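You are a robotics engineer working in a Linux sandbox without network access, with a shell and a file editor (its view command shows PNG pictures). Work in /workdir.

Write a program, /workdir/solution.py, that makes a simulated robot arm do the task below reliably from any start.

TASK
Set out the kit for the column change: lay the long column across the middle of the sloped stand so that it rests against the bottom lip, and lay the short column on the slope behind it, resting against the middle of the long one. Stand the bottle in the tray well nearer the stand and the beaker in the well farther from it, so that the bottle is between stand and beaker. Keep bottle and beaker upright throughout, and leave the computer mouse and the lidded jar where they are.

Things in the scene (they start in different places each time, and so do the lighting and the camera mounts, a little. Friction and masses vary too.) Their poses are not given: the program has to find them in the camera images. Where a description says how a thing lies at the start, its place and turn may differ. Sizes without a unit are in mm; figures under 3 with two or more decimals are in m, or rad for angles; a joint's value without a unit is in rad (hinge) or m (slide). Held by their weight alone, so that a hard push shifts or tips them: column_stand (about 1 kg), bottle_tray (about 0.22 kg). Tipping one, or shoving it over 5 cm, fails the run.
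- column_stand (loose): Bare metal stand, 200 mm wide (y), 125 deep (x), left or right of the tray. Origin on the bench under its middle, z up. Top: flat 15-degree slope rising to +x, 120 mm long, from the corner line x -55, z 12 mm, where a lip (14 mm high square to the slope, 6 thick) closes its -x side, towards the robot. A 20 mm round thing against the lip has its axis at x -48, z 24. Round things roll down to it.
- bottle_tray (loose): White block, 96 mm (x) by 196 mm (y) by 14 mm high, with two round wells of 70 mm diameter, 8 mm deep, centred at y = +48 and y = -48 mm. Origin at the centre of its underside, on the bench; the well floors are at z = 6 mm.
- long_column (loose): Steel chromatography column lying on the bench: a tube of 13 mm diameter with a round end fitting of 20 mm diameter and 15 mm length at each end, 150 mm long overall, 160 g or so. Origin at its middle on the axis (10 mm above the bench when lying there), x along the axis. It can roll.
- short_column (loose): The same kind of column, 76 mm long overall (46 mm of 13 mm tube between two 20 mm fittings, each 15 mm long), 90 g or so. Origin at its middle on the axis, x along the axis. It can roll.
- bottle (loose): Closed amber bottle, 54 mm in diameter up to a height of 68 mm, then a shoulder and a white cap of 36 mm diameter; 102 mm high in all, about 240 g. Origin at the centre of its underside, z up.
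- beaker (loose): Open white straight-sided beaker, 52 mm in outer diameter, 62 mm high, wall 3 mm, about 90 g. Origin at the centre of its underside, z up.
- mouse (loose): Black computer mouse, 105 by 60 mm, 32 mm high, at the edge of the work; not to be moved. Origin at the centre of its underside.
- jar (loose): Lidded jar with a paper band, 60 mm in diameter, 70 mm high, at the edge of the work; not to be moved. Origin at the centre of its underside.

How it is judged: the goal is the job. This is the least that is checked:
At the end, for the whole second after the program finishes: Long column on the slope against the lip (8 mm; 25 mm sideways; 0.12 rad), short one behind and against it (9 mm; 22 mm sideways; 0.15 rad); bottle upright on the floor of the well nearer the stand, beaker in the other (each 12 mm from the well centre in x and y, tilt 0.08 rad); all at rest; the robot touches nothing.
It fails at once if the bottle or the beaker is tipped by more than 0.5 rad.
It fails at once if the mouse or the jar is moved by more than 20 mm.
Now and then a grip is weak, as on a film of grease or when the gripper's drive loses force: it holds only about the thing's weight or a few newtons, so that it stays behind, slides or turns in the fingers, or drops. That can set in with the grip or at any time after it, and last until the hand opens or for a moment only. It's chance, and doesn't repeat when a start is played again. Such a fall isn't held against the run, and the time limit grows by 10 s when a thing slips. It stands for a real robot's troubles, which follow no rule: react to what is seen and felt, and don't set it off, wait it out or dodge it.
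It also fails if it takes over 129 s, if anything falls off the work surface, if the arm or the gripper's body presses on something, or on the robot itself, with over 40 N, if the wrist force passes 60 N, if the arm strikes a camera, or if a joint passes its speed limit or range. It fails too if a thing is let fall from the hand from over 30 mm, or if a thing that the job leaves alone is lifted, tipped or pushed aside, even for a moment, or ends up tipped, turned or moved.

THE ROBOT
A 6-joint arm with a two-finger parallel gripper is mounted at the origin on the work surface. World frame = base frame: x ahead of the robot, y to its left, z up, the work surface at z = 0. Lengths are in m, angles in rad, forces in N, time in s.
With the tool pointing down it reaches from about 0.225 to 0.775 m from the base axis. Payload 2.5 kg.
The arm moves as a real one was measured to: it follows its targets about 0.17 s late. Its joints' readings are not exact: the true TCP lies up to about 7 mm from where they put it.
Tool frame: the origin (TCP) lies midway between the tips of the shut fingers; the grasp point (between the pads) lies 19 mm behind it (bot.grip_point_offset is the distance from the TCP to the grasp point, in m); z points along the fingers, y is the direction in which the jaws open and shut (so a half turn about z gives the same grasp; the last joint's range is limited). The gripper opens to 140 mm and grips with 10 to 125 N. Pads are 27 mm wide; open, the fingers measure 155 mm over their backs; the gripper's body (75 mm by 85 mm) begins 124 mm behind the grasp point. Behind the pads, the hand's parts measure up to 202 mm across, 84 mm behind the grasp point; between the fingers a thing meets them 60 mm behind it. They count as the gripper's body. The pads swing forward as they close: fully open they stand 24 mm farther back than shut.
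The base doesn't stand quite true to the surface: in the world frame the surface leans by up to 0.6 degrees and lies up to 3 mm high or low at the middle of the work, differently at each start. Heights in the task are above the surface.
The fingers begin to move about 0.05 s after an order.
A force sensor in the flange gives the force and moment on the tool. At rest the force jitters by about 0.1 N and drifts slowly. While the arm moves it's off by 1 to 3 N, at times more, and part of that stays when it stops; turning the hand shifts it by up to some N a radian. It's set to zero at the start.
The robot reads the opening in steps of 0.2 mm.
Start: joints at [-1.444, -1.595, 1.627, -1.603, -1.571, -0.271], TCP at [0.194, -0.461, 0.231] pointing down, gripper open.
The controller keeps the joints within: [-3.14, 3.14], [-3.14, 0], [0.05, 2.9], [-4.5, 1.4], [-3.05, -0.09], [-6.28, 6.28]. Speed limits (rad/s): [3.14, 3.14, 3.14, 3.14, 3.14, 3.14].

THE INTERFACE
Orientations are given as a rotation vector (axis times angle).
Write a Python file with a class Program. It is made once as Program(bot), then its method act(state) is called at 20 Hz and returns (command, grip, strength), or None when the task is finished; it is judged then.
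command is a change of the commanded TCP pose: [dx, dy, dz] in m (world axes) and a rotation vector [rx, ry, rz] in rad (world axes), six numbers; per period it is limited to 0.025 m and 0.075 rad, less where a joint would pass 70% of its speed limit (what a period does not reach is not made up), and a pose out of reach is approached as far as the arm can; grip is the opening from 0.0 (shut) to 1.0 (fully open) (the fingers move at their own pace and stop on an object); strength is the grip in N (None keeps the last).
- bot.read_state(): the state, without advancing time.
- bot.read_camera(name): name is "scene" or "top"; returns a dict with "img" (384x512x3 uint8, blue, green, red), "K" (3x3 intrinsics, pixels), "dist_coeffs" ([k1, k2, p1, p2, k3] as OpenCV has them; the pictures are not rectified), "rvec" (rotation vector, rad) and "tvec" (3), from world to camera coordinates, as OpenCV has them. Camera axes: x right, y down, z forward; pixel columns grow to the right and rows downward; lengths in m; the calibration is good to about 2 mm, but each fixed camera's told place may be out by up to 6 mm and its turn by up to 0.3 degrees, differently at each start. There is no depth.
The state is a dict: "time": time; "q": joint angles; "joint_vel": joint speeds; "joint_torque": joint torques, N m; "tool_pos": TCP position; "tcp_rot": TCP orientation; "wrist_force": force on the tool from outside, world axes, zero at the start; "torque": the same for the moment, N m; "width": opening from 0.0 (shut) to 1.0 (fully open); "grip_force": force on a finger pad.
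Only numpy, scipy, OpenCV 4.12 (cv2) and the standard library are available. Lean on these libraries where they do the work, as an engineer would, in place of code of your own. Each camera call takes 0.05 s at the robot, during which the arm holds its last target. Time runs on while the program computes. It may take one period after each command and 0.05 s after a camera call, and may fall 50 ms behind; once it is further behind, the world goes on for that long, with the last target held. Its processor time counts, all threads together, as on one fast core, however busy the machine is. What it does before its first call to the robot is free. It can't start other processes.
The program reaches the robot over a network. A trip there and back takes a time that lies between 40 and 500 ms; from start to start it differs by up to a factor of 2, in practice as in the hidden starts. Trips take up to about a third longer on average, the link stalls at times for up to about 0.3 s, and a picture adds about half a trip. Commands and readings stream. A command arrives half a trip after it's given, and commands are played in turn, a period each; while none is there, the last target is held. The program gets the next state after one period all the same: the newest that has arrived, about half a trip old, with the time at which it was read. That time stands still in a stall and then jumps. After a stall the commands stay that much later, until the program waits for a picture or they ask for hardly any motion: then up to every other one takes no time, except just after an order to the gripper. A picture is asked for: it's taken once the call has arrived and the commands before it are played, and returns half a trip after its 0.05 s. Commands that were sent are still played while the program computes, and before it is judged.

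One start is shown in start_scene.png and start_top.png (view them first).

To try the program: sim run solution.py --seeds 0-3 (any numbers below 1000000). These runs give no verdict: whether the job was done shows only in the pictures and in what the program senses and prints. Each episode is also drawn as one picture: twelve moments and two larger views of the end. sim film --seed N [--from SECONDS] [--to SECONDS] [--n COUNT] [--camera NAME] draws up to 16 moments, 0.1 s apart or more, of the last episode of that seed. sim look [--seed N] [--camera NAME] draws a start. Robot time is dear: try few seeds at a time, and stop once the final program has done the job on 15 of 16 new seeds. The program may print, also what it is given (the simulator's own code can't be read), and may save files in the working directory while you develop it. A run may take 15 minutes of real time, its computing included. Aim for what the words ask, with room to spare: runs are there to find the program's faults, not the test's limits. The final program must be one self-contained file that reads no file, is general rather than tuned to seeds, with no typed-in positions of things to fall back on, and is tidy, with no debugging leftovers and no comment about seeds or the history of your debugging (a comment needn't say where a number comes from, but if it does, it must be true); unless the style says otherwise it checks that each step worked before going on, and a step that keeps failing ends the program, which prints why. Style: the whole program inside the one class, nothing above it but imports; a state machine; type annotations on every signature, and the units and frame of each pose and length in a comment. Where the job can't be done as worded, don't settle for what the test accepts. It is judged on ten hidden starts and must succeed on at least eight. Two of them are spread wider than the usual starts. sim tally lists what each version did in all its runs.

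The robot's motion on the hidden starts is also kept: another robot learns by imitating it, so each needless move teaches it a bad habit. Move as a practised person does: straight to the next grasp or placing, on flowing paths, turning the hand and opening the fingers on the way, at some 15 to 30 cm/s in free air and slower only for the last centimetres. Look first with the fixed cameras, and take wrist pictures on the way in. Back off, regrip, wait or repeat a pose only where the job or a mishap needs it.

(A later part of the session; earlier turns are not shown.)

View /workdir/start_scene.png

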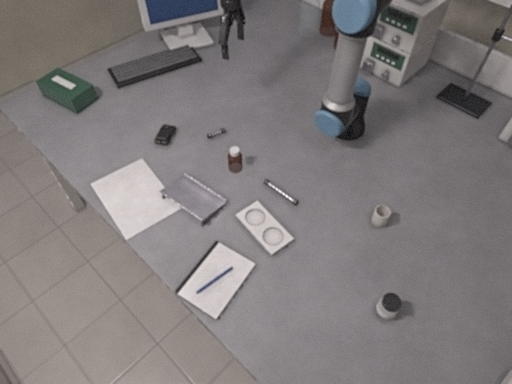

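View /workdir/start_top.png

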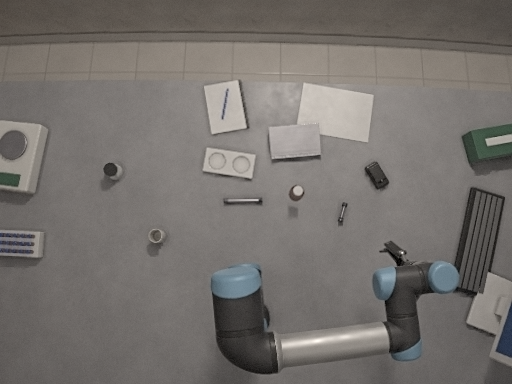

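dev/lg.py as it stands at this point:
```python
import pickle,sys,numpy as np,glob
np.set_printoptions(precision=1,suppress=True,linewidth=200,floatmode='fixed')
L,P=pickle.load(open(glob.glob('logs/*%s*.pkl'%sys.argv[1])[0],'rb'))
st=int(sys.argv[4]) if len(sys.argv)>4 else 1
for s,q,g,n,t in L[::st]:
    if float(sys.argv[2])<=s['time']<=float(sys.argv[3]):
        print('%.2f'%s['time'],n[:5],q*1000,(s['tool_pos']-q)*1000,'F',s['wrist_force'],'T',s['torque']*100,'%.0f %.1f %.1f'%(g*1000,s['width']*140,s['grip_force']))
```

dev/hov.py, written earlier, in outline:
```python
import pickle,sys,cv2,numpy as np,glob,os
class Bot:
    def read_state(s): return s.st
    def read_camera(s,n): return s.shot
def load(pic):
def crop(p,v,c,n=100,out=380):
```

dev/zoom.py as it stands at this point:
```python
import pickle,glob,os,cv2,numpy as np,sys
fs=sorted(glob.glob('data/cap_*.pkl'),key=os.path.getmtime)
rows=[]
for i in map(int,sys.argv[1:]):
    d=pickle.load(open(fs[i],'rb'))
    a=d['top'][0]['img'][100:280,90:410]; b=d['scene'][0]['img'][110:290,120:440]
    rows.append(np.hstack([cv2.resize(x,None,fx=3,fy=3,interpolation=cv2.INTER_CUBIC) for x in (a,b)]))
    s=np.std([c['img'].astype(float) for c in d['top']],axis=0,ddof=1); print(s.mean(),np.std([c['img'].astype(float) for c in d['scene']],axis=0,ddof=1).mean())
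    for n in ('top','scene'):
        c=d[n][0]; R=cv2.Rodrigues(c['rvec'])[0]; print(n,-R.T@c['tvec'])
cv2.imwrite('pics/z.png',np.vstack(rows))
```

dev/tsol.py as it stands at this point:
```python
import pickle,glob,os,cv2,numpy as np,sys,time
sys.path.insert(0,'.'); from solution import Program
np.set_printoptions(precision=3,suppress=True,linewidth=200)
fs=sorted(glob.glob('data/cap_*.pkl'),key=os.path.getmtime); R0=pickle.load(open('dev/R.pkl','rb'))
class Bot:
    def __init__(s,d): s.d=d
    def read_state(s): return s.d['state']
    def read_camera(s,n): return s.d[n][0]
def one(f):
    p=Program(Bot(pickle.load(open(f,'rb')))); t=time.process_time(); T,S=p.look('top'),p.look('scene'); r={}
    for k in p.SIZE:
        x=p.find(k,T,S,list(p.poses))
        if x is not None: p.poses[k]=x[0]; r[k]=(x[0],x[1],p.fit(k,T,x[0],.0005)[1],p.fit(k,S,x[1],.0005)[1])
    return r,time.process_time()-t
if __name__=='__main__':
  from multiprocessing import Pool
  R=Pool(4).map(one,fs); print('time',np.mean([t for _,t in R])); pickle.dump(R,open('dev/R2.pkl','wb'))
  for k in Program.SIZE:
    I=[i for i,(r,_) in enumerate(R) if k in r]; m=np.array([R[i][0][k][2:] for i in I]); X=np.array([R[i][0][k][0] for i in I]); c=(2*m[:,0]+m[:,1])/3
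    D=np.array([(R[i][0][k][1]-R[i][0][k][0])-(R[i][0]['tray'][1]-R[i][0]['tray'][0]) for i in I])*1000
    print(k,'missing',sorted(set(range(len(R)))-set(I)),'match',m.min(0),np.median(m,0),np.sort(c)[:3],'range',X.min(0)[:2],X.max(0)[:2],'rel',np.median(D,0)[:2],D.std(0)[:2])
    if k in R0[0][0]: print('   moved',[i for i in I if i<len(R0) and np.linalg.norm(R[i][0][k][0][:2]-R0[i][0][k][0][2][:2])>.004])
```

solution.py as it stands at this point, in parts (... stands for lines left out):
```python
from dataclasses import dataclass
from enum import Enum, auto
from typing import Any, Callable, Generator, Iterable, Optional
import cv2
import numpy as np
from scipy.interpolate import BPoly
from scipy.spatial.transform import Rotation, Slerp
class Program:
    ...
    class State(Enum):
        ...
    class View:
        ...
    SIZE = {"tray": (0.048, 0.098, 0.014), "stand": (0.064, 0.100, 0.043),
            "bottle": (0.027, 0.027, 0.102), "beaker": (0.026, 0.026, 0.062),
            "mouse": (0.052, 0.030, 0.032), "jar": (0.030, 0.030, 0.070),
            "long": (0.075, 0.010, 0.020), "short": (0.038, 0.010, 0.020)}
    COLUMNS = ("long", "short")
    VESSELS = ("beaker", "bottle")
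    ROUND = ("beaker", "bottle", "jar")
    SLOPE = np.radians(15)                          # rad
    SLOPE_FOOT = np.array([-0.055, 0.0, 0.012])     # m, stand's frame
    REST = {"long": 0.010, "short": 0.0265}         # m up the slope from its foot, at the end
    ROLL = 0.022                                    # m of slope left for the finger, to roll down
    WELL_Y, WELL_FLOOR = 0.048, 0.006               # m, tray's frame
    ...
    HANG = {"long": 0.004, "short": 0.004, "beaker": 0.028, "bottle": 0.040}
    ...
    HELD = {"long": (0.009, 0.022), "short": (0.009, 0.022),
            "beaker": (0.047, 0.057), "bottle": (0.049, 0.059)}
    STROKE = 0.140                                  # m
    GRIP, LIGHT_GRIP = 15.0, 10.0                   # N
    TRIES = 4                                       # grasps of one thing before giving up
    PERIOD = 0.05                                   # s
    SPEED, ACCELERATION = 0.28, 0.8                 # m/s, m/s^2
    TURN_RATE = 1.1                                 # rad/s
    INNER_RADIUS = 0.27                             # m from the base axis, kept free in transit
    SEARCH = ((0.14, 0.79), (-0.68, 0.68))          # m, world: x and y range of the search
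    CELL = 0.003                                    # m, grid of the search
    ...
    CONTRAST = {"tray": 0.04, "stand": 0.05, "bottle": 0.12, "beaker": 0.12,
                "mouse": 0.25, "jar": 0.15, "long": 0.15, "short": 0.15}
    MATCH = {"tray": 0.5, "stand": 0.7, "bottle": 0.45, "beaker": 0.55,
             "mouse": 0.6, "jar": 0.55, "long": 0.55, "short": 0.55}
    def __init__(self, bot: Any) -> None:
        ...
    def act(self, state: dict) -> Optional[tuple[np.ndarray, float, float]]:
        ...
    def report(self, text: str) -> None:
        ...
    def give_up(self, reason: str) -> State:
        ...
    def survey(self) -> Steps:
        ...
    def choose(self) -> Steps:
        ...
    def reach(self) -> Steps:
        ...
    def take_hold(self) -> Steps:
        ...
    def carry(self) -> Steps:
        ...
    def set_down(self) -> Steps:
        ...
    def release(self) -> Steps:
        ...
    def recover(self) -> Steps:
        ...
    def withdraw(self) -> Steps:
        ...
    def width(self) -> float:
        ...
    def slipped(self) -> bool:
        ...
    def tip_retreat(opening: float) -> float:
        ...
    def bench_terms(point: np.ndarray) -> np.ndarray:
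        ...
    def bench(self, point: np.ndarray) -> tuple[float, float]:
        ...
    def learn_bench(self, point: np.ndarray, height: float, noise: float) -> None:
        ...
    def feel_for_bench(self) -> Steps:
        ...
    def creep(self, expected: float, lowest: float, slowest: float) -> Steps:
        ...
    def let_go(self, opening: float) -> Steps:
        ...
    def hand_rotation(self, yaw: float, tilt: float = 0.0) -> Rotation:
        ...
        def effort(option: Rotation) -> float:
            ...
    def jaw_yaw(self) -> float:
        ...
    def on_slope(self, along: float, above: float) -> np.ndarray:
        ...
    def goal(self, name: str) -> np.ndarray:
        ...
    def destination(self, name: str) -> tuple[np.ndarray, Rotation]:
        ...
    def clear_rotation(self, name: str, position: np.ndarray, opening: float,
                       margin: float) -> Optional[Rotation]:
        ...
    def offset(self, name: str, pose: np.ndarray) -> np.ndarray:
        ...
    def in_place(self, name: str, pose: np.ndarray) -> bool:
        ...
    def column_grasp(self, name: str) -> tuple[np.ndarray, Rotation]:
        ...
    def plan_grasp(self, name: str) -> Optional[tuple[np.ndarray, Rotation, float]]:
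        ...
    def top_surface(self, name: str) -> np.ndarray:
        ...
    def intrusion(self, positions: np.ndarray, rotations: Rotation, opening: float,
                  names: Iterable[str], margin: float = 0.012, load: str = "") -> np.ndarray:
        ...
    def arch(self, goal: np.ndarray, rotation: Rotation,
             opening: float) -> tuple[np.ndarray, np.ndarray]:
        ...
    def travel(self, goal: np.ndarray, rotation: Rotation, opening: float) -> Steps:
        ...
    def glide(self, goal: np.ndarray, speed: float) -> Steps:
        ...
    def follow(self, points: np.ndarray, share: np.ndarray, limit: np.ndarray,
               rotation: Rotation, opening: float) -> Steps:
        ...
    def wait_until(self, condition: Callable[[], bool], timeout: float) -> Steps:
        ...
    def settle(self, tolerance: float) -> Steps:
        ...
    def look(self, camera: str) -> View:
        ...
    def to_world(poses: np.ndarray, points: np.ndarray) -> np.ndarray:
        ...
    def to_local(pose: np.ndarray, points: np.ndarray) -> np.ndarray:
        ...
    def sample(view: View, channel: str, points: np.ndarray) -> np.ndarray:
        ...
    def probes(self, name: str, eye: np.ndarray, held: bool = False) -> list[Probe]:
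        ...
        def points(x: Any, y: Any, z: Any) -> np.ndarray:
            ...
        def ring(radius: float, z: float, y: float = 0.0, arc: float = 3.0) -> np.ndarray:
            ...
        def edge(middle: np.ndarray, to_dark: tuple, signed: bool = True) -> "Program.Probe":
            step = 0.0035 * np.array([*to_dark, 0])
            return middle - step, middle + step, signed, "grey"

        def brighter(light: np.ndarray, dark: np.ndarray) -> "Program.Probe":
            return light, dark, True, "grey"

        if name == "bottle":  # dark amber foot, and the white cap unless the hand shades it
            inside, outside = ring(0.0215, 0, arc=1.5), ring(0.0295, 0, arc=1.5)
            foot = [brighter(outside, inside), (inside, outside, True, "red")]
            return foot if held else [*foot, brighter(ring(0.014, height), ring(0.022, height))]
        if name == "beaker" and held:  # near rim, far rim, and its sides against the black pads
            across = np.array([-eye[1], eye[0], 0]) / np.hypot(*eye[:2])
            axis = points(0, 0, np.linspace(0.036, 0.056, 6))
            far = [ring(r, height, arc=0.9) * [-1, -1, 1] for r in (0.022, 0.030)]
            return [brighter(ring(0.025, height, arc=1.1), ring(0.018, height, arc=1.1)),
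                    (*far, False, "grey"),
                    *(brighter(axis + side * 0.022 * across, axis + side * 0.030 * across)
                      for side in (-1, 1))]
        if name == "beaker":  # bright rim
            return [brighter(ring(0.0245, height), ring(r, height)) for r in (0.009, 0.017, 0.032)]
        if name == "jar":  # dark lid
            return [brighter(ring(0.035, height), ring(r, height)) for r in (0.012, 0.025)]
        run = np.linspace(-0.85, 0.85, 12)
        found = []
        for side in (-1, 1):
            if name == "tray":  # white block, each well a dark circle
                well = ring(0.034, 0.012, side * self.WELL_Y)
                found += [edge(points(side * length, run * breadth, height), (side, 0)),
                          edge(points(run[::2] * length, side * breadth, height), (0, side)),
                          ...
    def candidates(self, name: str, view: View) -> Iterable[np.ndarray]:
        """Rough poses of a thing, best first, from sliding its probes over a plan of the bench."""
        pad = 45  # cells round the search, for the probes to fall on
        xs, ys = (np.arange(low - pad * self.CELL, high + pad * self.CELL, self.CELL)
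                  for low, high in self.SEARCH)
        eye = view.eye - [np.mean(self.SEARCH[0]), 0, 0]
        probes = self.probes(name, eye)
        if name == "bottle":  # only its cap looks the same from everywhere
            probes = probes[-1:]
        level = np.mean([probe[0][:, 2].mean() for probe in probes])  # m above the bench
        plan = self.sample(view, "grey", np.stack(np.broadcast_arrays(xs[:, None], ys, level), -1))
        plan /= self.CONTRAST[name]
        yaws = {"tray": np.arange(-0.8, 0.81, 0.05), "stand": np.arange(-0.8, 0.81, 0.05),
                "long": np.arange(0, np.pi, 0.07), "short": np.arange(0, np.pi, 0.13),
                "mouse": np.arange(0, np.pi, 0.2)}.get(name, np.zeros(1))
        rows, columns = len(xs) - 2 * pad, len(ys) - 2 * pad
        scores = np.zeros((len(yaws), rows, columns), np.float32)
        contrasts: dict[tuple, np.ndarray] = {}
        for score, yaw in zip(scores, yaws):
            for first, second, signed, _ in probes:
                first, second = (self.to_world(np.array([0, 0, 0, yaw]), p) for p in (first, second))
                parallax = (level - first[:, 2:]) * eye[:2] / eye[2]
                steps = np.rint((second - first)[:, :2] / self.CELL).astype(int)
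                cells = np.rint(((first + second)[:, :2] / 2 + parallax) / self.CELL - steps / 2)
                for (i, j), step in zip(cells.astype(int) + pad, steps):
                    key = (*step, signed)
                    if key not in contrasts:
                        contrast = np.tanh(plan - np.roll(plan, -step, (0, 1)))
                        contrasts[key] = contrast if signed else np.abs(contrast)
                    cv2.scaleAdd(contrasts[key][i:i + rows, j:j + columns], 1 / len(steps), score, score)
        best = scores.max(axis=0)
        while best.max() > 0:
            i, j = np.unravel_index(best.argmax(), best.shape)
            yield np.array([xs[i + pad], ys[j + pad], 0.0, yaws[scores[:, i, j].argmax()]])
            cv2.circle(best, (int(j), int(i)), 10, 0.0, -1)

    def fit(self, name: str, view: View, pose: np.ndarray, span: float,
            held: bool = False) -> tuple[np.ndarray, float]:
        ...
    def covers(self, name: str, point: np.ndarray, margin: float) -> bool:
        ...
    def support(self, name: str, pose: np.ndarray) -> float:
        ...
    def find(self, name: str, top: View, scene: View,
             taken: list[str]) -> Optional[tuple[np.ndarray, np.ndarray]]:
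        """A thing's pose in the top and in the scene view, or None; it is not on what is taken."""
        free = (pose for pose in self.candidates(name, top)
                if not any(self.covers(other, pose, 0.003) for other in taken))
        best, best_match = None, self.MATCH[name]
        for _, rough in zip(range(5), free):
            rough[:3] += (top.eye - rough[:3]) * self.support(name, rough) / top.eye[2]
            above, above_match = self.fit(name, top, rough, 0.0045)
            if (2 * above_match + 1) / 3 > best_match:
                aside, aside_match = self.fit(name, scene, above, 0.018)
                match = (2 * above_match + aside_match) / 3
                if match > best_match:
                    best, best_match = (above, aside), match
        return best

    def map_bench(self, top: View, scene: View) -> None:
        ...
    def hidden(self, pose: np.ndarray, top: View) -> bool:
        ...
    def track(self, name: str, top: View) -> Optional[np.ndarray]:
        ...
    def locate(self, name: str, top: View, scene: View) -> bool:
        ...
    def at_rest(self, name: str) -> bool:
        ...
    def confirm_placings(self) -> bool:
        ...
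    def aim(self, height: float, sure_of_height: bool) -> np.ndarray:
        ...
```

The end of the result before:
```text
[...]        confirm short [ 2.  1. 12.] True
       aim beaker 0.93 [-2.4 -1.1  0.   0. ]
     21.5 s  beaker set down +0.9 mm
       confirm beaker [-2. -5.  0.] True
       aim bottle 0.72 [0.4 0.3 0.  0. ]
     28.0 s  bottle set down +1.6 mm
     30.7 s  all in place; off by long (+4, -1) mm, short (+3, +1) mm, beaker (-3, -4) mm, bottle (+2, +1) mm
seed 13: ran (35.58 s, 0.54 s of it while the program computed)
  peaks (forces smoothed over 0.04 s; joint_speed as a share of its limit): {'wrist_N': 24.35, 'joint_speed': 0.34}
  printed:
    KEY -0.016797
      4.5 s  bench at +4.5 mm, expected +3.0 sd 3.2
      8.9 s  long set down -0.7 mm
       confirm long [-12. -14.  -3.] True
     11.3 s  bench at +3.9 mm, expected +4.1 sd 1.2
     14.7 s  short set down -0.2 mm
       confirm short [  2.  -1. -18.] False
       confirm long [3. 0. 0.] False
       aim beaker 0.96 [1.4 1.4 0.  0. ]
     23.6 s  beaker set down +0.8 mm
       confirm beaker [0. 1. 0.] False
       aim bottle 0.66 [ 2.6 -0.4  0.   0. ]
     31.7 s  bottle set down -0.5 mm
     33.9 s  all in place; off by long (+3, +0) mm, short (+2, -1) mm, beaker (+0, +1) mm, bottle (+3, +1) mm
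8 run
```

```bash
cd /workdir; python3 dev/lg.py 053861 29.6 36 2| cut -c1-140; sim film --seed 8 --from 29.5 --to 37 --n 16; cat > dev/hov3.py <<'E'
from hov import *
A=[]
for f in logs[-int(sys.argv[1]):]:
    L,P=pickle.load(open(f,'rb'))
    if L[-1][3]!='DONE': continue
    fin={}
    for pic in P[-2:]:
        p,v=load(pic)
        for k in p.VESSELS: fin[k,pic['name']]=p.fit(k,v,p.goal(k),.012)[0]
    for pic in P:
        if pic['state']=='SET_DOWN':
            p,v=load(pic); k=p.thing
            rel=[l for l in L if l[3]=='RELEASE' and l[4]==k][-1]; moved=rel[1]-pic['pos']
            away=(p.goal(k)[:3]-v.eye)*[1,1,0]; away/=np.linalg.norm(away); lat=np.cross([0,0,1],away)
            o=[]
            for h in (.02,-moved[2]):
                g=p.goal(k)+[0,0,h,0]; q,m=p.fit(k,v,g,.015,True); pred=q[:3]+moved
                o+=[(pred-fin[k,c][:3])@d*1000 for c in('top','scene') for d in(away,lat)]
            t=pic['sensed']['time']; nxt=[l for l in L if l[0]['time']>t][0]
            print(f[7:13],k,'err away/lat vs top, scene',np.array(o[:4]),'true height',np.array(o[4:]),'h %.1f'%(-moved[2]*1000),'lag',(pic['sensed']['tool_pos']-pic['pos'])*1000,'dt %.2f'%(nxt[0]['time']-t),'raw away %.1f'%((q-g)[:3]@away*1000)); A.append((k,o))
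for k in('beaker','bottle'):
    a=np.array([o for n,o in A if n==k]); print(k,a.mean(0),a.std(0))
E
python3 dev/hov3.py 8
```

```text
29.60 REACH [410.3 316.3  77.4] [ 3.5 -8.8 54.2] F [-2.1  4.9  0.4] T [19.9  3.0  6.9] 100 100.0 0.0
29.72 REACH [410.3 316.3  63.5] [ 1.2 -2.2 58.6] F [-2.1  5.0  1.4] T [8.8 0.7 8.3] 100 100.0 0.0
29.82 REACH [410.3 316.3  53.1] [ 0.7 -0.5 53.9] F [-2.1  3.9  1.0] T [ 5.2 -1.9  7.3] 100 100.0 0.0
29.91 REACH [410.3 316.3  46.6] [ 0.4 -0.1 44.0] F [-1.8  4.2  0.2] T [ 4.7 -3.9  7.9] 100 100.0 0.0
30.01 REACH [410.3 316.3  43.6] [ 0.2  0.0 30.9] F [-2.1  4.0  0.4] T [ 3.5 -4.1  8.1] 100 100.0 0.0
30.33 GRASP [410.3 316.3  43.6] [-0.0 -0.0  2.5] F [-1.9  4.2  0.2] T [ 2.8 -2.9  9.0] 0 100.0 0.0
30.46 GRASP [410.3 316.3  43.6] [-0.1 -0.0  0.5] F [-1.7  4.3  0.2] T [ 4.9 -2.7  7.7] 0 100.0 0.0
30.56 GRASP [410.3 316.3  43.6] [-0.0 -0.0  0.2] F [-1.5  4.1  0.1] T [ 4.5 -3.3  8.3] 0 81.9 0.0
30.65 GRASP [410.3 316.3  43.6] [-0.0 -0.0  0.0] F [-4.9  5.6  4.9] T [ 83.6 146.1   8.4] 0 59.0 2.6
30.75 CARRY [410.3 316.3  45.5] [ 0.2  0.1 -1.7] F [-1.5  4.0  2.6] T [ -4.2 -10.6   6.7] 0 53.0 15.3
30.86 CARRY [410.3 316.3  52.7] [ 0.2  0.1 -8.9] F [-1.1  3.8  0.7] T [ -1.1 -13.4   4.8] 0 52.8 14.7
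30.95 CARRY [410.3 316.3  68.6] [ -0.1  -0.1 -24.4] F [-1.6  4.5 -0.9] T [ 1.5 -8.3  8.2] 0 52.8 9.4
31.06 CARRY [410.3 316.3  92.3] [ -0.2  -0.1 -44.3] F [-1.5  4.2 -1.5] T [-0.9 -7.8  7.2] 0 53.0 4.8
31.15 CARRY [410.3 316.3 113.7] [ -0.2  -0.1 -56.8] F [-1.6  4.6 -1.7] T [5.8 4.0 7.5] 0 53.0 3.9
31.24 CARRY [411.6 313.1 126.8] [ -1.4   3.2 -54.7] F [-2.3  3.9  0.5] T [ 4.0 -0.8  8.3] 0 50.3 1.7
31.35 CARRY [414.7 305.8 132.0] [ -4.0  10.7 -37.2] F [-2.1  4.1 -0.6] T [7.8 3.5 9.2] 0 35.4 6.2
31.45 RECOV [415.6 303.8 132.8] [ -4.3  11.6 -19.8] F [-2.2  4.5  0.1] T [9.2 1.5 8.4] 0 19.2 0.0
31.56 RECOV [415.6 303.8 132.8] [-2.4  6.8 -7.5] F [-1.1  4.1  1.3] T [ 2.3 -2.5  7.8] 0 0.0 0.0
31.65 RECOV [415.6 303.8 132.8] [-0.9  2.8 -2.7] F [-1.6  4.2  0.5] T [-2.7 -4.0  7.2] 0 0.0 0.0
31.75 WITHD [415.6 303.8 134.3] [-0.2  0.9 -2.3] F [-1.6  4.3  0.2] T [ 0.9 -2.9  7.7] 0 0.0 0.0
31.86 WITHD [415.4 303.2 141.8] [ 0.1  0.8 -9.2] F [-1.7  4.1 -0.2] T [ 2.7 -3.5  8.3] 0 0.0 0.0
31.96 WITHD [413.1 295.4 152.1] [  2.4   8.5 -18.9] F [-1.8  4.4 -0.9] T [ 1.4 -1.4  7.8] 80 0.0 0.0
32.06 WITHD [407.5 276.6 158.3] [  7.8  26.8 -21.3] F [-1.4  4.5 -0.9] T [ 7.6 -3.6  7.9] 80 0.0 0.0
32.16 WITHD [399.9 250.7 161.9] [ 14.5  49.1 -17.0] F [-1.6  4.8 -0.6] T [18.4 -5.7  7.1] 80 16.1 0.0
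32.25 WITHD [391.9 223.9 163.9] [ 19.6  65.7 -11.8] F [-0.9  5.5  0.3] T [21.2 -7.4  8.8] 80 39.0 0.0
32.36 WITHD [384.0 197.1 165.1] [21.6 71.5 -6.8] F [-1.0  5.5  0.8] T [11.5 -5.2  8.3] 80 66.2 0.0
32.46 WITHD [376.1 170.3 165.9] [22.6 73.8 -3.9] F [-1.7  4.7  0.2] T [ 5.9 -4.0  7.9] 80 79.9 0.0
32.54 WITHD [368.1 143.4 166.4] [24.2 78.9 -2.5] F [-1.6  5.0 -0.4] T [ 3.4 -3.0  8.1] 80 80.0 0.0
32.66 WITHD [360.2 116.6 166.7] [23.0 74.6 -1.2] F [-1.8  5.0  0.5] T [ 2.8 -2.0  7.9] 80 80.0 0.0
32.75 WITHD [352.3  89.7 166.8] [23.7 76.9 -0.5] F [-1.8  3.1  0.4] T [ 2.0 -1.8  8.6] 80 80.0 0.0
32.85 WITHD [344.3  62.9 166.8] [23.7 76.9  0.0] F [-1.5  4.2 -0.8] T [ 2.2 -1.4  8.2] 80 80.0 0.0
32.96 WITHD [336.6  36.8 166.5] [22.9 73.8  0.6] F [-1.9  3.7 -0.1] T [ 0.5 -3.4  8.1] 80 80.0 0.0
33.06 WITHD [330.6  16.5 166.1] [21.0 67.3  1.0] F [-1.6  4.1  0.1] T [ 2.0 -1.6  8.2] 80 80.0 0.0
33.16 WITHD [326.2   1.5 165.5] [17.6 55.9  1.5] F [-1.3  4.1  0.0] T [-4.2 -0.3  8.0] 80 80.0 0.0
33.25 WITHD [322.9  -9.7 164.7] [14.4 45.4  1.9] F [-1.3  3.5 -0.4] T [-9.0  1.1  9.4] 80 80.0 0.0
33.35 WITHD [320.4 -18.1 163.5] [10.9 34.5  2.6] F [-2.0  4.1  0.4] T [-7.5  0.7  8.4] 80 80.0 0.0
33.45 WITHD [319.2 -22.0 160.4] [ 7.4 23.6  5.0] F [-2.3  4.0 -0.4] T [-5.0 -0.4  8.6] 80 80.0 0.0
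33.56 REACH [319.5 -21.0 160.2] [ 3.5 10.8  4.2] F [-1.9  4.2  0.8] T [-4.2 -0.3  8.3] 80 80.0 0.0
33.98 REACH [321.7 -13.3 160.3] [-2.4 -8.5 -0.3] F [-1.5  4.0  0.6] T [ 0.4 -2.4  8.3] 100 80.0 0.0
34.08 REACH [326.0   2.1 160.4] [ -6.5 -23.3  -0.3] F [-1.9  3.7  0.3] T [-6.2 -0.2  8.2] 100 80.0 0.0
34.17 REACH [332.4  25.2 160.4] [-11.6 -41.8  -0.2] F [-2.4  3.1  0.2] T [-11.7   3.0   6.6] 100 98.8 0.0
34.27 REACH [339.9  52.1 160.4] [-16.1 -58.5  -0.0] F [-2.1  3.4 -0.4] T [-10.1   1.8   7.4] 100 100.0 0.0
34.35 REACH [347.5  79.1 160.2] [-20.4 -74.2   0.2] F [-1.7  2.6 -0.2] T [-13.7   1.7   8.9] 100 100.0 0.0
34.48 REACH [355.0 106.1 160.0] [-19.9 -74.2   0.5] F [-1.3  4.0  0.3] T [-4.4 -1.7  7.6] 100 100.0 0.0
34.58 REACH [362.5 133.0 159.7] [-20.2 -75.8   0.8] F [-2.4  3.5  0.6] T [-0.3 -1.4  8.0] 100 100.0 0.0
34.67 REACH [370.0 160.0 159.2] [-20.9 -78.6   1.2] F [-1.8  4.1 -0.0] T [ 0.4 -2.0  8.1] 100 100.0 0.0
34.77 REACH [377.6 187.0 158.5] [-20.9 -78.8   1.7] F [-2.2  4.0  0.6] T [ 1.5 -2.3  7.5] 100 100.0 0.0
34.88 REACH [385.1 213.9 157.6] [-20.3 -76.6   2.3] F [-2.7  4.2  0.2] T [ 1.2 -2.4  6.6] 100 100.0 0.0
34.98 REACH [392.6 240.8 156.1] [-20.3 -76.6   3.3] F [-2.1  4.3 -0.0] T [ 1.7 -2.3  7.9] 100 100.0 0.0
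35.07 REACH [400.1 267.7 153.8] [-20.9 -78.7   5.1] F [-2.5  3.8  0.2] T [ 2.3 -3.0  8.1] 100 100.0 0.0
35.17 REACH [407.0 292.3 149.5] [-19.7 -74.1   8.1] F [-3.0  3.8 -0.3] T [ 2.7 -1.4  7.7] 100 100.0 0.0
35.27 REACH [411.4 308.3 142.3] [-17.2 -65.4  13.8] F [-2.2  4.3  0.9] T [ 3.4 -3.2  7.4] 100 100.0 0.0
35.38 REACH [412.8 313.3 129.8] [-10.8 -42.1  23.2] F [-2.5  4.3  1.0] T [11.5 -4.3  6.8] 100 100.0 0.0
35.48 REACH [412.8 313.3 108.8] [ -5.1 -20.8  38.8] F [-1.6  5.3  0.4] T [19.5 -7.0  7.5] 100 100.0 0.0
35.58 REACH [412.8 313.3  86.8] [-1.7 -7.7 51.7] F [-1.0  5.0  1.0] T [19.8 -5.8  6.5] 100 100.0 0.0
35.67 REACH [412.8 313.3  70.4] [-0.3 -2.5 54.4] F [-1.7  4.7  1.4] T [11.9 -5.0  7.4] 100 100.0 0.0
35.77 REACH [412.8 313.3  58.3] [ 0.2 -0.6 46.8] F [-1.2  4.2  0.4] T [ 5.9 -4.6  8.0] 100 100.0 0.0
35.87 REACH [412.8 313.3  49.3] [ 0.2 -0.1 36.7] F [-1.6  3.6 -0.6] T [ 4.3 -3.3  8.8] 100 100.0 0.0
35.98 REACH [412.8 313.3  44.9] [ 0.1 -0.0 24.4] F [-1.1  4.0 -0.8] T [ 3.5 -2.4  8.4] 100 100.0 0.0
picture: /workdir/pics/part_0_8.png
.02549 beaker err away/lat vs top, scene [ 1.4 -0.3  4.5 -2.6] true height [ 2.0 -0.4  5.1 -2.6] h 18.7 lag [-0.2 -0.2  2.5] dt 0.18 raw away 0.3
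.02549 bottle err away/lat vs top, scene [ 1.5 -1.0  3.0 -1.1] true height [ 2.6 -0.9  4.1 -0.9] h 18.1 lag [-0.3 -0.0  3.2] dt 0.19 raw away 4.7
.04479 beaker err away/lat vs top, scene [-3.5  1.4 -3.1 -0.6] true height [-3.5  1.3 -3.0 -0.7] h 19.8 lag [-0.2  0.3  2.4] dt 0.19 raw away -7.3
.04479 bottle err away/lat vs top, scene [ 5.8  2.7  3.0 -1.8] true height [ 5.1  2.6  2.4 -1.9] h 20.3 lag [-0.3  0.2  3.4] dt 0.24 raw away 6.5
.01472 beaker err away/lat vs top, scene [4.5 0.6 5.3 0.2] true height [4.2 0.6 5.0 0.3] h 20.6 lag [-0.2 -0.0  3.9] dt 0.27 raw away 4.9
.01472 bottle err away/lat vs top, scene [ 4.0 -0.5  3.0 -0.5] true height [ 4.5 -0.6  3.5 -0.6] h 19.1 lag [-0.3 -0.1  3.7] dt 0.25 raw away 5.4
.05386 beaker err away/lat vs top, scene [5.9 1.5 6.7 0.5] true height [5.6 1.5 6.4 0.4] h 20.1 lag [-0.3  0.1  3.0] dt 0.22 raw away 9.7
.05386 bottle err away/lat vs top, scene [ 2.7  0.1  2.4 -0.6] true height [ 2.6  0.2  2.4 -0.5] h 20.0 lag [-0.2  0.1  1.6] dt 0.25 raw away 0.5
.04916 beaker err away/lat vs top, scene [3.4 1.6 4.7 0.8] true height [3.5 1.7 4.8 0.9] h 19.8 lag [-0.2  0.2  3.4] dt 0.24 raw away 2.3
.04916 bottle err away/lat vs top, scene [ 4.6 -2.5  3.4 -1.4] true height [ 4.2 -2.7  3.0 -1.5] h 20.5 lag [-0.3  0.1  3.7] dt 0.26 raw away 6.3
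.03291 beaker err away/lat vs top, scene [-4.6 -1.3 -2.6 -1.2] true height [-4.3 -1.4 -2.3 -1.2] h 19.1 lag [-0.3 -0.2  2.1] dt 0.23 raw away -2.3
.03291 bottle err away/lat vs top, scene [ 2.0 -0.6  2.5 -0.2] true height [ 3.1 -0.6  3.5 -0.2] h 18.4 lag [-0.3 -0.1  2.7] dt 0.21 raw away 1.6
.01039 beaker err away/lat vs top, scene [-2.9  0.0 -1.5 -0.7] true height [-1.2  0.1  0.1 -0.6] h 18.6 lag [-0.3  0.3  4.0] dt 0.23 raw away -6.0
.01039 bottle err away/lat vs top, scene [ 1.4 -1.5  1.3 -2.1] true height [ 2.6 -1.4  2.5 -2.0] h 18.6 lag [-0.3  0.1  2.4] dt 0.23 raw away -1.9
.01679 beaker err away/lat vs top, scene [1.2 0.7 1.1 1.6] true height [1.5 0.6 1.4 1.6] h 19.2 lag [-0.2 -0.1  1.1] dt 0.30 raw away 2.2
.01679 bottle err away/lat vs top, scene [ 2.9 -1.5  3.9 -1.4] true height [ 2.5 -1.4  3.5 -1.2] h 20.5 lag [-0.3 -0.0  2.9] dt 0.24 raw away 1.5
beaker [ 0.7  0.5  1.9 -0.2  1.0  0.5  2.2 -0.2] [3.7 1.0 3.7 1.2 3.4 1.0 3.4 1.2]
bottle [ 3.1 -0.6  2.8 -1.1  3.4 -0.6  3.1 -1.1] [1.5 1.5 0.7 0.6 1.0 1.4 0.6 0.6]
```

View /workdir/pics/part_0_8.png

```bash
cd /workdir; cat > dev/hov4.py <<'E'
from hov import *
ims=[]
for f in logs[-8:]:
    L,P=pickle.load(open(f,'rb'))
    p,v=load(P[-2]); fin=p.fit('beaker',v,p.goal('beaker'),.012)[0]
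    for pic in P:
        if pic['state']=='SET_DOWN' and pic['thing']=='beaker':
            p,v=load(pic); k=p.thing
            rel=[l for l in L if l[3]=='RELEASE' and l[4]==k][-1]; moved=rel[1]-pic['pos']
            g=p.goal(k)+[0,0,.02,0]; q,m=p.fit(k,v,g,.015,True)
            im,draw=crop(p,v,g[:3]+[0,0,.04],70,460); t=np.linspace(0,6.28,24)
            for z in(0,.062):
                draw(q[:3]+np.c_[.026*np.cos(t),.026*np.sin(t),t*0+z],(0,0,255)); draw(fin[:3]-moved+np.c_[.026*np.cos(t),.026*np.sin(t),t*0+z],(0,255,0))
            cv2.putText(im,f[7:13],(3,14),0,.5,(0,255,0),1); ims.append(im)
cv2.imwrite('pics/z.png',np.vstack([np.hstack(ims[i:i+4]) for i in range(0,len(ims),4)]))
E
python3 dev/hov4.py
```

View /workdir/pics/z.png

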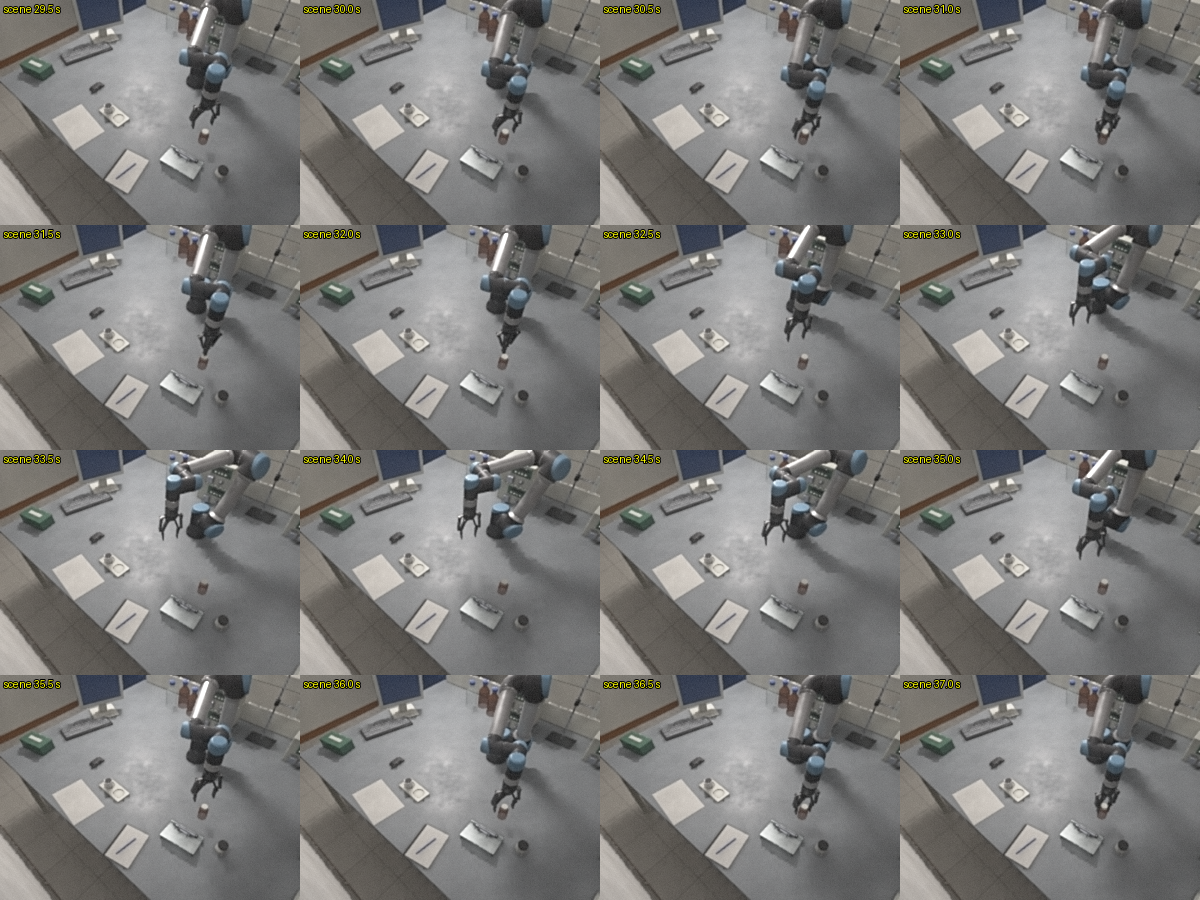

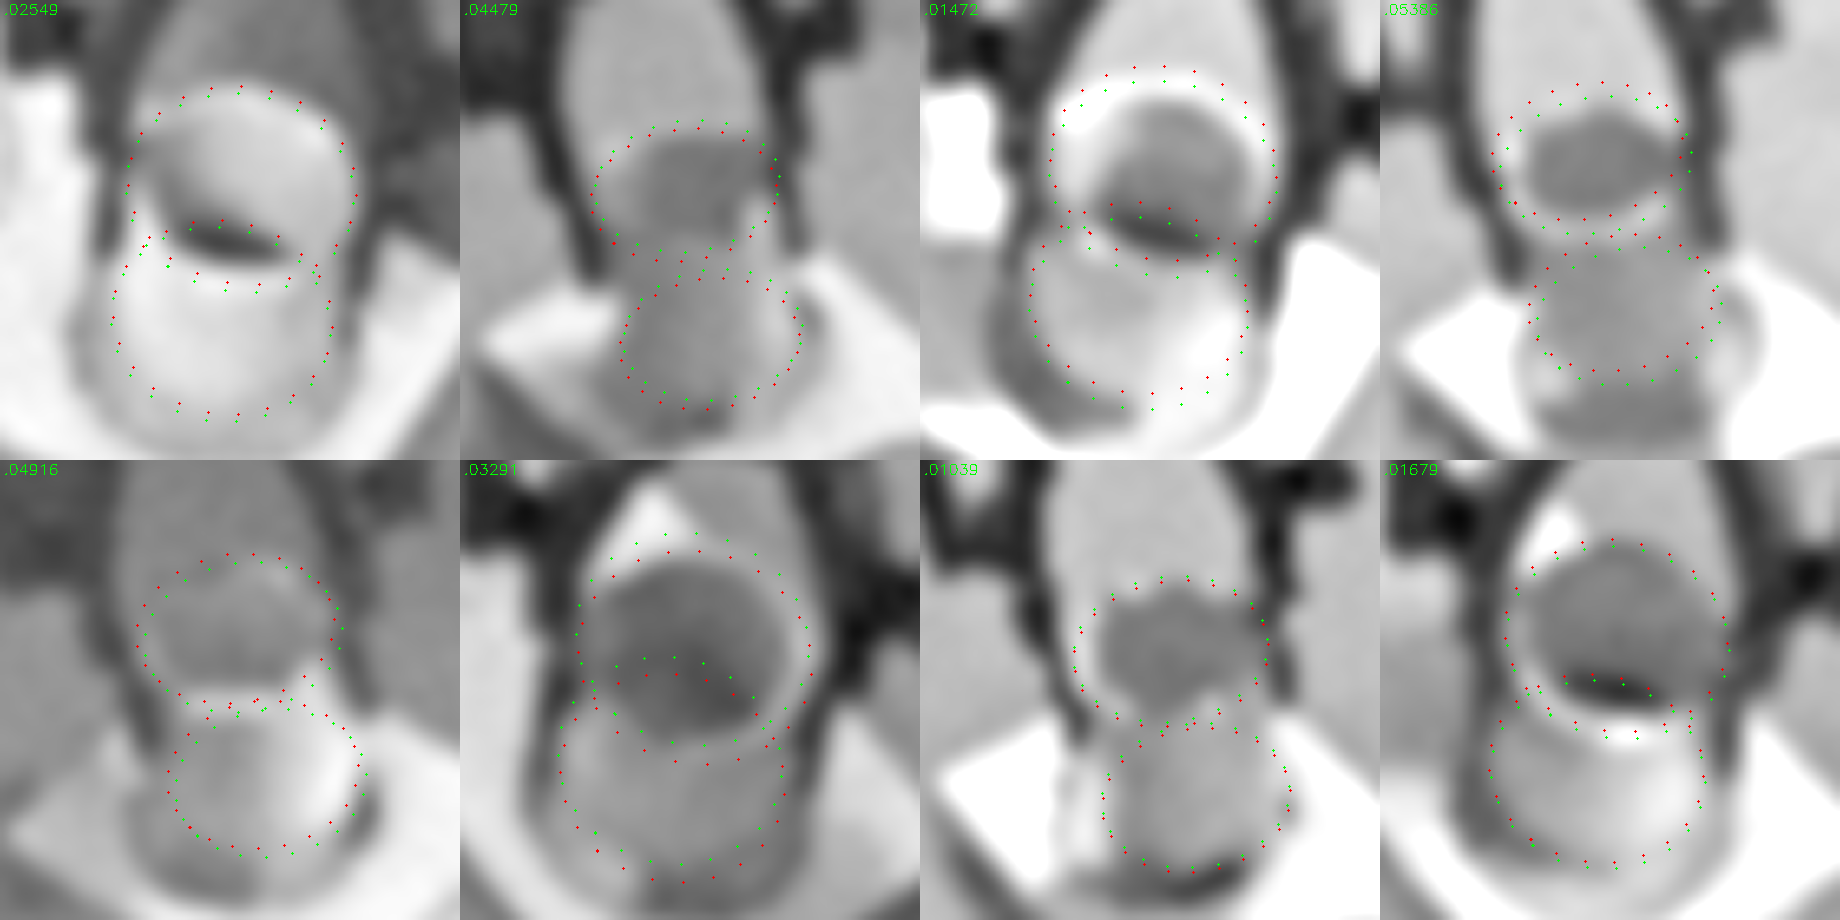

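```bash
cd /workdir; cat > dev/hov5.py <<'E'
from hov import *
orig=Program.probes
def ring(eye,r,z,arc):
    a=np.arctan2(eye[1],eye[0])+np.linspace(-arc,arc,20); return np.c_[r*np.cos(a),r*np.sin(a),a*0+z]
def mk(var):
    def pr(self,name,eye,held=False):
        G=orig(self,name,eye,held)
        if name=='beaker' and held:
            sides=G[-2:]; h=.062; m=np.array([-1,-1,1])
            near=lambda a,b,arc:(ring(eye,a,h,arc),ring(eye,b,h,arc),True,'grey')
            far=lambda a,b,s:(ring(eye,a,h,.9)*m,ring(eye,b,h,.9)*m,s,'grey')
            return sides+{0:G[:-2],1:[near(.025,.018,1.1)],2:[near(.025,.018,1.1)]*2+[far(.025,.018,True)],3:[near(.026,.018,1.1),far(.025,.018,True)],4:[near(.0255,.0175,1.2)]*2,5:[near(.0255,.0175,1.2)]*2+[far(.027,.020,False)],6:[near(.026,.019,.8)]*2}[var]
        return G
    return pr
D=[]
for f in logs:
    L,P=pickle.load(open(f,'rb'))
    if L[-1][3]!='DONE': continue
    p,v=load(P[-2]); fin={k:p.fit(k,v,p.goal(k),.012)[0] for k in p.VESSELS}
    if P[-1]['poses']['tray'][0]==0: continue
    for k in p.VESSELS:
        pics=[x for x in P if x['state']=='SET_DOWN' and x['thing']==k]
        rel=[l for l in L if l[3]=='RELEASE' and l[4]==k][-1]
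        if len(pics)==1 and 16<(pics[0]['pos']-rel[1])[2]*1000: D.append((k,pics[0],load(pics[0]),fin[k],rel[1]-pics[0]['pos']))
for k,vs in(('beaker',range(7)),('bottle',[0])):
  for var in vs:
    Program.probes=mk(var); E=[]
    for n,pic,(p,v),fin,moved in D:
        if n!=k: continue
        g=p.goal(k)+[0,0,-moved[2]+(pic['sensed']['tool_pos']-pic['pos'])[2],0]; q,m=p.fit(k,v,g,.015,True)
        away=(g[:3]-v.eye)*[1,1,0]; away/=np.linalg.norm(away); e=q[:3]+moved-fin[:3]
        E.append([e@away*1000,e@np.cross([0,0,1],away)*1000,m*10])
    E=np.array(E); print(k,var,'mean',E.mean(0),'sd',E.std(0),'minmatch %.2f'%(E[:,2].min()/10),E[:,0])
E
python3 dev/hov5.py
```

```text
beaker 0 mean [-0.5  1.2  8.7] sd [2.9 1.7 0.6] minmatch 0.76 [ 1.5  1.4  1.6 -2.5  0.8 -5.5  1.8  2.9  0.6 -5.3 -4.5  0.9]
beaker 1 mean [0.5 1.3 9.0] sd [1.7 1.8 0.6] minmatch 0.79 [-0.1  1.4  1.8 -2.6 -0.7 -0.6  1.5  3.7  0.7  0.4 -1.7  2.5]
beaker 2 mean [-1.2  1.2  8.1] sd [2.2 1.6 1.3] minmatch 0.50 [-1.0  2.8 -4.0 -4.1 -1.8 -2.8 -1.1 -0.1 -0.2 -2.9 -2.6  2.9]
beaker 3 mean [-0.9  1.3  8.2] sd [2.8 1.6 1.3] minmatch 0.50 [-1.1  3.7 -4.5 -4.4 -2.3 -2.8 -0.8  0.4  2.3 -2.7 -2.6  4.0]
beaker 4 mean [-0.0  1.2  8.3] sd [1.5 1.7 0.9] minmatch 0.65 [-0.5  1.4  0.8 -2.7 -0.4 -1.6  0.9  1.9  0.6 -1.1 -1.7  2.2]
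beaker 5 mean [-0.1  1.2  8.2] sd [2.4 1.7 0.8] minmatch 0.67 [-1.5  2.2  2.7 -1.7  1.4 -3.8  2.5 -0.2  1.6 -3.6 -3.1  2.4]
beaker 6 mean [0.7 1.2 9.3] sd [1.5 1.7 0.7] minmatch 0.75 [ 0.5  2.7  0.8 -1.7  0.9 -0.9  0.7  2.5  1.4 -1.1 -1.0  3.2]
bottle 0 mean [ 1.8 -0.7  6.9] sd [1.3 1.6 0.4] minmatch 0.64 [0.5 3.9 5.0 0.7 0.7 2.6 2.3 1.4 1.4 1.7 0.7 0.9]
```

```bash
cd /workdir; cat > dev/false.py <<'E'
from tsol import *
def two(f):
    p=Program(Bot(pickle.load(open(f,'rb')))); T,S=p.look('top'),p.look('scene'); p.map_bench(T,S); T,S=p.look('top'),p.look('scene'); r={}
    for k in p.poses:
        taken=[o for o in p.poses if o!=k and (o not in('tray','stand') or k not in p.HANG)]
        rank=None; worst=(0,None)
        for i,c in zip(range(7),(c for c in p.candidates(k,T) if not any(p.covers(o,c,.003) for o in taken))):
            if np.linalg.norm((c-p.poses[k])[:2])<.012: rank=i if rank is None else rank; continue
            if p.covers(k,c,.02): continue
            a,m=p.fit(k,T,c,.0045); b,m2=p.fit(k,S,a,.018); worst=max(worst,((2*m+m2)/3,tuple(np.round(a[:2],2).tolist())))
        r[k]=(rank,worst)
    return r,{k:np.hypot(*p.destination(k)[0][:2]) for k in p.HANG},p.poses
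from multiprocessing import Pool
R=Pool(4).map(two,fs)
for k in Program.SIZE:
    print(k,'ranks',np.bincount([9 if r[k][0] is None else r[k][0] for r,_,_ in R if k in r]),'false',[(round(a,2),b) for a,b in sorted([r[k][1] for r,_,_ in R if k in r],key=lambda x:-x[0])[:5]])
print({k:max(d[k] for _,d,_ in R) for k in Program.HANG})
print([(i,q['jar']) for i,(_,_,q) in enumerate(R) if 'jar' in q and q['jar'][1]<.35])
E
export OMP_NUM_THREADS=1 OPENBLAS_NUM_THREADS=1; python3 dev/false.py
python3 - <<'E'
import pickle,glob,os,cv2,numpy as np
fs=sorted(glob.glob('data/cap_*.pkl'),key=os.path.getmtime); R=pickle.load(open('dev/R2.pkl','rb'))
ims=[]
for k in('jar','mouse'):
  for i in sorted(range(len(R)),key=lambda i:2*R[i][0][k][2]+R[i][0][k][3])[:3]:
    c=pickle.load(open(fs[i],'rb'))['top'][0]; im=c['img'].copy(); u=cv2.projectPoints(R[i][0][k][0][:3],c['rvec'],c['tvec'],c['K'],c['dist_coeffs'])[0].ravel()
    cv2.circle(im,tuple(u.astype(int).tolist()),22,(0,0,255),1); cv2.putText(im,'%s %d %.2f %.2f'%(k,i,*R[i][0][k][2:]),(5,20),0,.6,(0,255,0),1); ims.append(im)
cv2.imwrite('pics/z.png',np.vstack([np.hstack(ims[:3]),np.hstack(ims[3:])]))
E
```

View /workdir/pics/z.png

```text
tray ranks [96] false [(0.35, (0.67, 0.01)), (0.34, (0.18, -0.58)), (0.34, (0.53, 0.0)), (0.34, (0.66, 0.07)), (0.33, (0.15, -0.55))]
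stand ranks [94  2] false [(0.78, (0.43, 0.3)), (0.77, (0.78, -0.07)), (0.77, (0.46, -0.4)), (0.76, (0.16, -0.69)), (0.75, (0.63, 0.14))]
bottle ranks [96] false [(0.48, (0.37, 0.38)), (0.34, (0.24, -0.57)), (0.32, (0.16, -0.01)), (0.32, (0.7, 0.15)), (0.32, (0.23, -0.57))]
beaker ranks [96] false [(0.51, (0.5, 0.1)), (0.5, (0.52, -0.4)), (0.49, (0.53, -0.42)), (0.48, (0.25, -0.54)), (0.48, (0.32, -0.32))]
mouse ranks [94  0  0  0  0  0  0  0  0  2] false [(0.63, (0.6, 0.54)), (0.62, (0.53, 0.47)), (0.61, (0.6, 0.58)), (0.58, (0.6, 0.53)), (0.57, (0.61, 0.38))]
jar ranks [86  5  2  2  1] false [(0.79, (0.39, 0.39)), (0.77, (0.32, -0.34)), (0.75, (0.47, 0.37)), (0.73, (0.54, -0.48)), (0.73, (0.45, -0.21))]
long ranks [96] false [(0.66, (0.56, 0.28)), (0.63, (0.56, -0.2)), (0.63, (0.53, 0.08)), (0.62, (0.51, 0.17)), (0.61, (0.55, 0.21))]
short ranks [96] false [(0.65, (0.56, 0.32)), (0.65, (0.54, 0.11)), (0.63, (0.55, 0.29)), (0.63, (0.51, 0.13)), (0.63, (0.55, 0.23))]
{'long': np.float64(0.6966799900810586), 'short': np.float64(0.7115447555581798), 'beaker': np.float64(0.7465682228049223), 'bottle': np.float64(0.712672792285012)}
[(3, array([0.436, 0.23 , 0.   , 0.   ])), (48, array([ 0.438, -0.089,  0.   ,  0.   ]))]
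```

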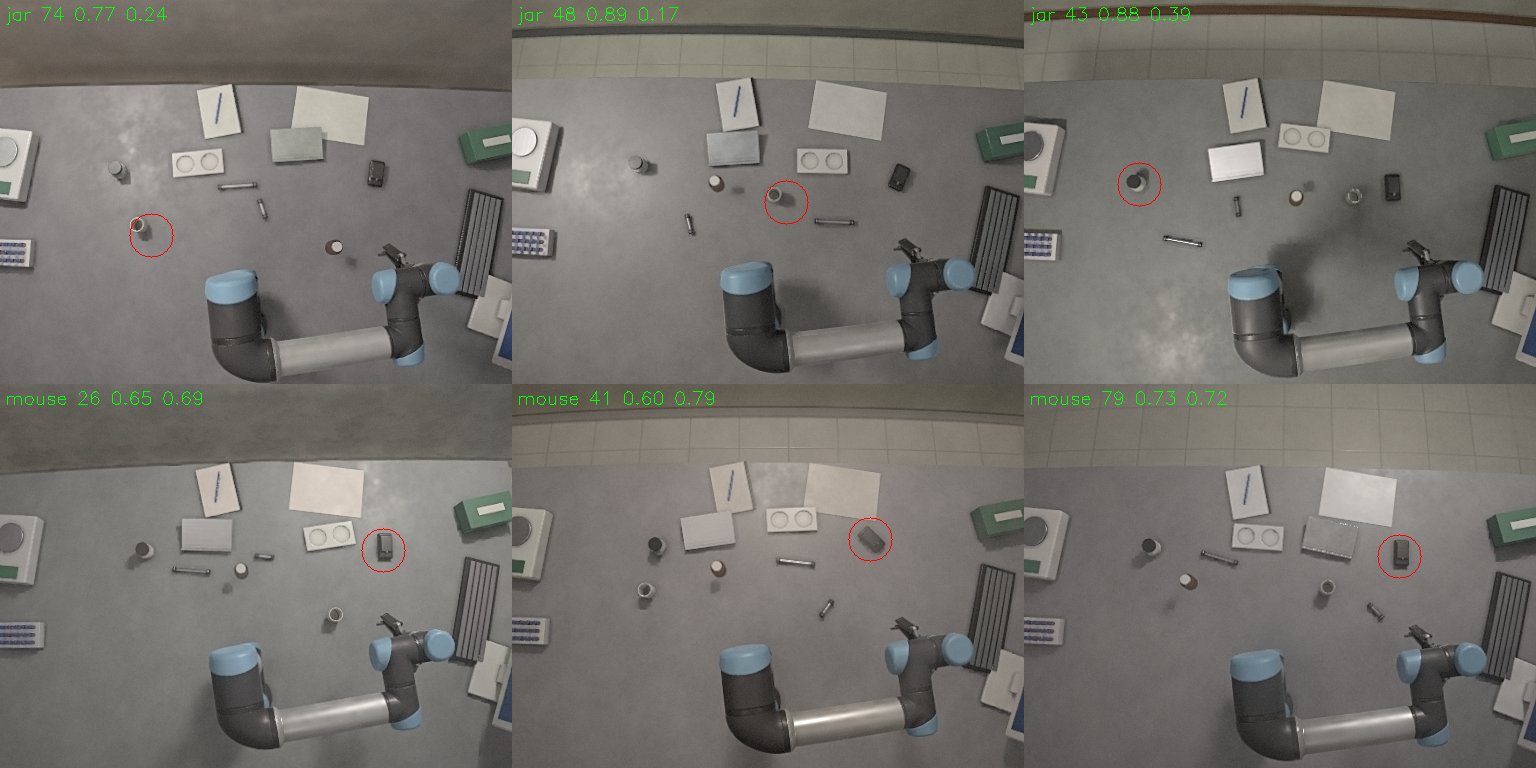

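```bash
cd /workdir; python3 - <<'E'
s=open('solution.py').read()
def rep(a,b):
    global s
    assert a in s,a
    s=s.replace(a,b)
rep('''        if name == "jar":  # dark lid
            return [brighter(ring(0.035, height), ring(r, height)) for r in (0.012, 0.025)]
''','''        if name == "jar":  # dark lid over a light band
            band = ring(0.030, 0.030, arc=1.0)
            return [brighter(band, ring(0.020, height, arc=1.0)), brighter(band, ring(0.038, 0, arc=1.0)),
                    brighter(ring(0.035, height), ring(0.025, height))]
''')
rep('''        if name == "bottle":  # only its cap looks the same from everywhere''','''        if name in ("bottle", "jar"):  # only the cap or lid looks the same from everywhere''')
a=s.index('        if name == "beaker" and held:'); b=s.index('        if name == "beaker":  # bright')
s=s[:a]+'''        if name == "beaker" and held:  # its near rim, and its sides against the black pads
            across = np.array([-eye[1], eye[0], 0]) / np.hypot(*eye[:2])
            axis = points(0, 0, np.linspace(0.036, 0.056, 6))
            rim = brighter(ring(0.0255, height, arc=1.2), ring(0.0175, height, arc=1.2))
            return [rim, rim, *(brighter(axis + side * 0.022 * across, axis + side * 0.030 * across)
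                                for side in (-1, 1))]
'''+s[b:]
rep("ring(0.0215, 0, arc=1.5), ring(0.0295, 0, arc=1.5)","ring(0.021, 0, arc=1.5), ring(0.029, 0, arc=1.5)")
rep('''        free = (pose for pose in self.candidates(name, top)
                if not any(self.covers(other, pose, 0.003) for other in taken))''','''        spacing = min(self.SIZE[name][:2]) - 0.007  # m from its middle to another thing, at least
        free = (pose for pose in self.candidates(name, top)
                if not any(self.covers(other, pose, spacing) for other in taken))''')
open('solution.py','w').write(s)
E
cat > dev/jar.py <<'E'
from tsol import *
def two(f):
    p=Program(Bot(pickle.load(open(f,'rb')))); T,S=p.look('top'),p.look('scene'); p.map_bench(T,S); T,S=p.look('top'),p.look('scene'); k='jar'; out=[]
    taken=[o for o in p.poses if o not in(k,'long','short')]
    for A,B in((T,S),(S,T)):
        for i,c in zip(range(5),(c for c in p.candidates(k,A) if not any(p.covers(o,c,.023) for o in taken))):
            a,m=p.fit(k,A,c,.0045); b,m2=p.fit(k,B,a,.018); out.append((A is T,i,m,m2,a))
    return out
from multiprocessing import Pool
R=Pool(4).map(two,fs)
isj=lambda a:a[1]>.4 and a[0]>.42
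for top in(True,False):
    t=[max([((2*m+m2)/3,m,m2,i) for A,i,m,m2,a in r if A==top and isj(a)]+[(0,0,0,0)])+(n,) for n,r in enumerate(R)]
    f=[max([((2*m+m2)/3,m,m2,i,*a[:2]) for A,i,m,m2,a in r if A==top and not isj(a)])+(n,) for n,r in enumerate(R)]
    print(np.array(sorted(t)[:7])); print(np.array(sorted(f)[-5:]))
E
export OMP_NUM_THREADS=1 OPENBLAS_NUM_THREADS=1; python3 dev/jar.py
```

```text
[[ 0.     0.     0.     0.    20.   ]
 [ 0.     0.     0.     0.    35.   ]
 [ 0.486  0.279  0.9    1.    77.   ]
 [ 0.495  0.664  0.158  0.    74.   ]
 [ 0.508  0.662  0.2    0.    27.   ]
 [ 0.564  0.483  0.725  0.    13.   ]
 [ 0.59   0.44   0.889  2.    48.   ]]
[[ 0.546  0.666  0.308  2.     0.185 -0.661 52.   ]
 [ 0.577  0.606  0.518  3.     0.335 -0.315 17.   ]
 [ 0.602  0.651  0.504  0.     0.436  0.23   3.   ]
 [ 0.834  0.959  0.586  0.     0.578  0.368 35.   ]
 [ 0.961  0.981  0.919  0.     0.566  0.363 20.   ]]
[[ 0.     0.     0.     0.    20.   ]
 [ 0.332  0.458  0.082  3.    35.   ]
 [ 0.457  0.589  0.191  1.    83.   ]
 [ 0.484  0.627  0.197  1.    33.   ]
 [ 0.57   0.397  0.917  1.    43.   ]
 [ 0.594  0.451  0.882  0.    67.   ]
 [ 0.63   0.502  0.884  0.     0.   ]]
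[[ 0.59   0.64   0.491  4.     0.715  0.154 17.   ]
 [ 0.603  0.723  0.364  2.     0.414 -0.227 50.   ]
 [ 0.611  0.773  0.289  2.     0.567 -0.432 77.   ]
 [ 0.705  0.579  0.959  0.     0.586  0.37  35.   ]
 [ 0.943  0.924  0.981  0.     0.568  0.366 20.   ]]
```

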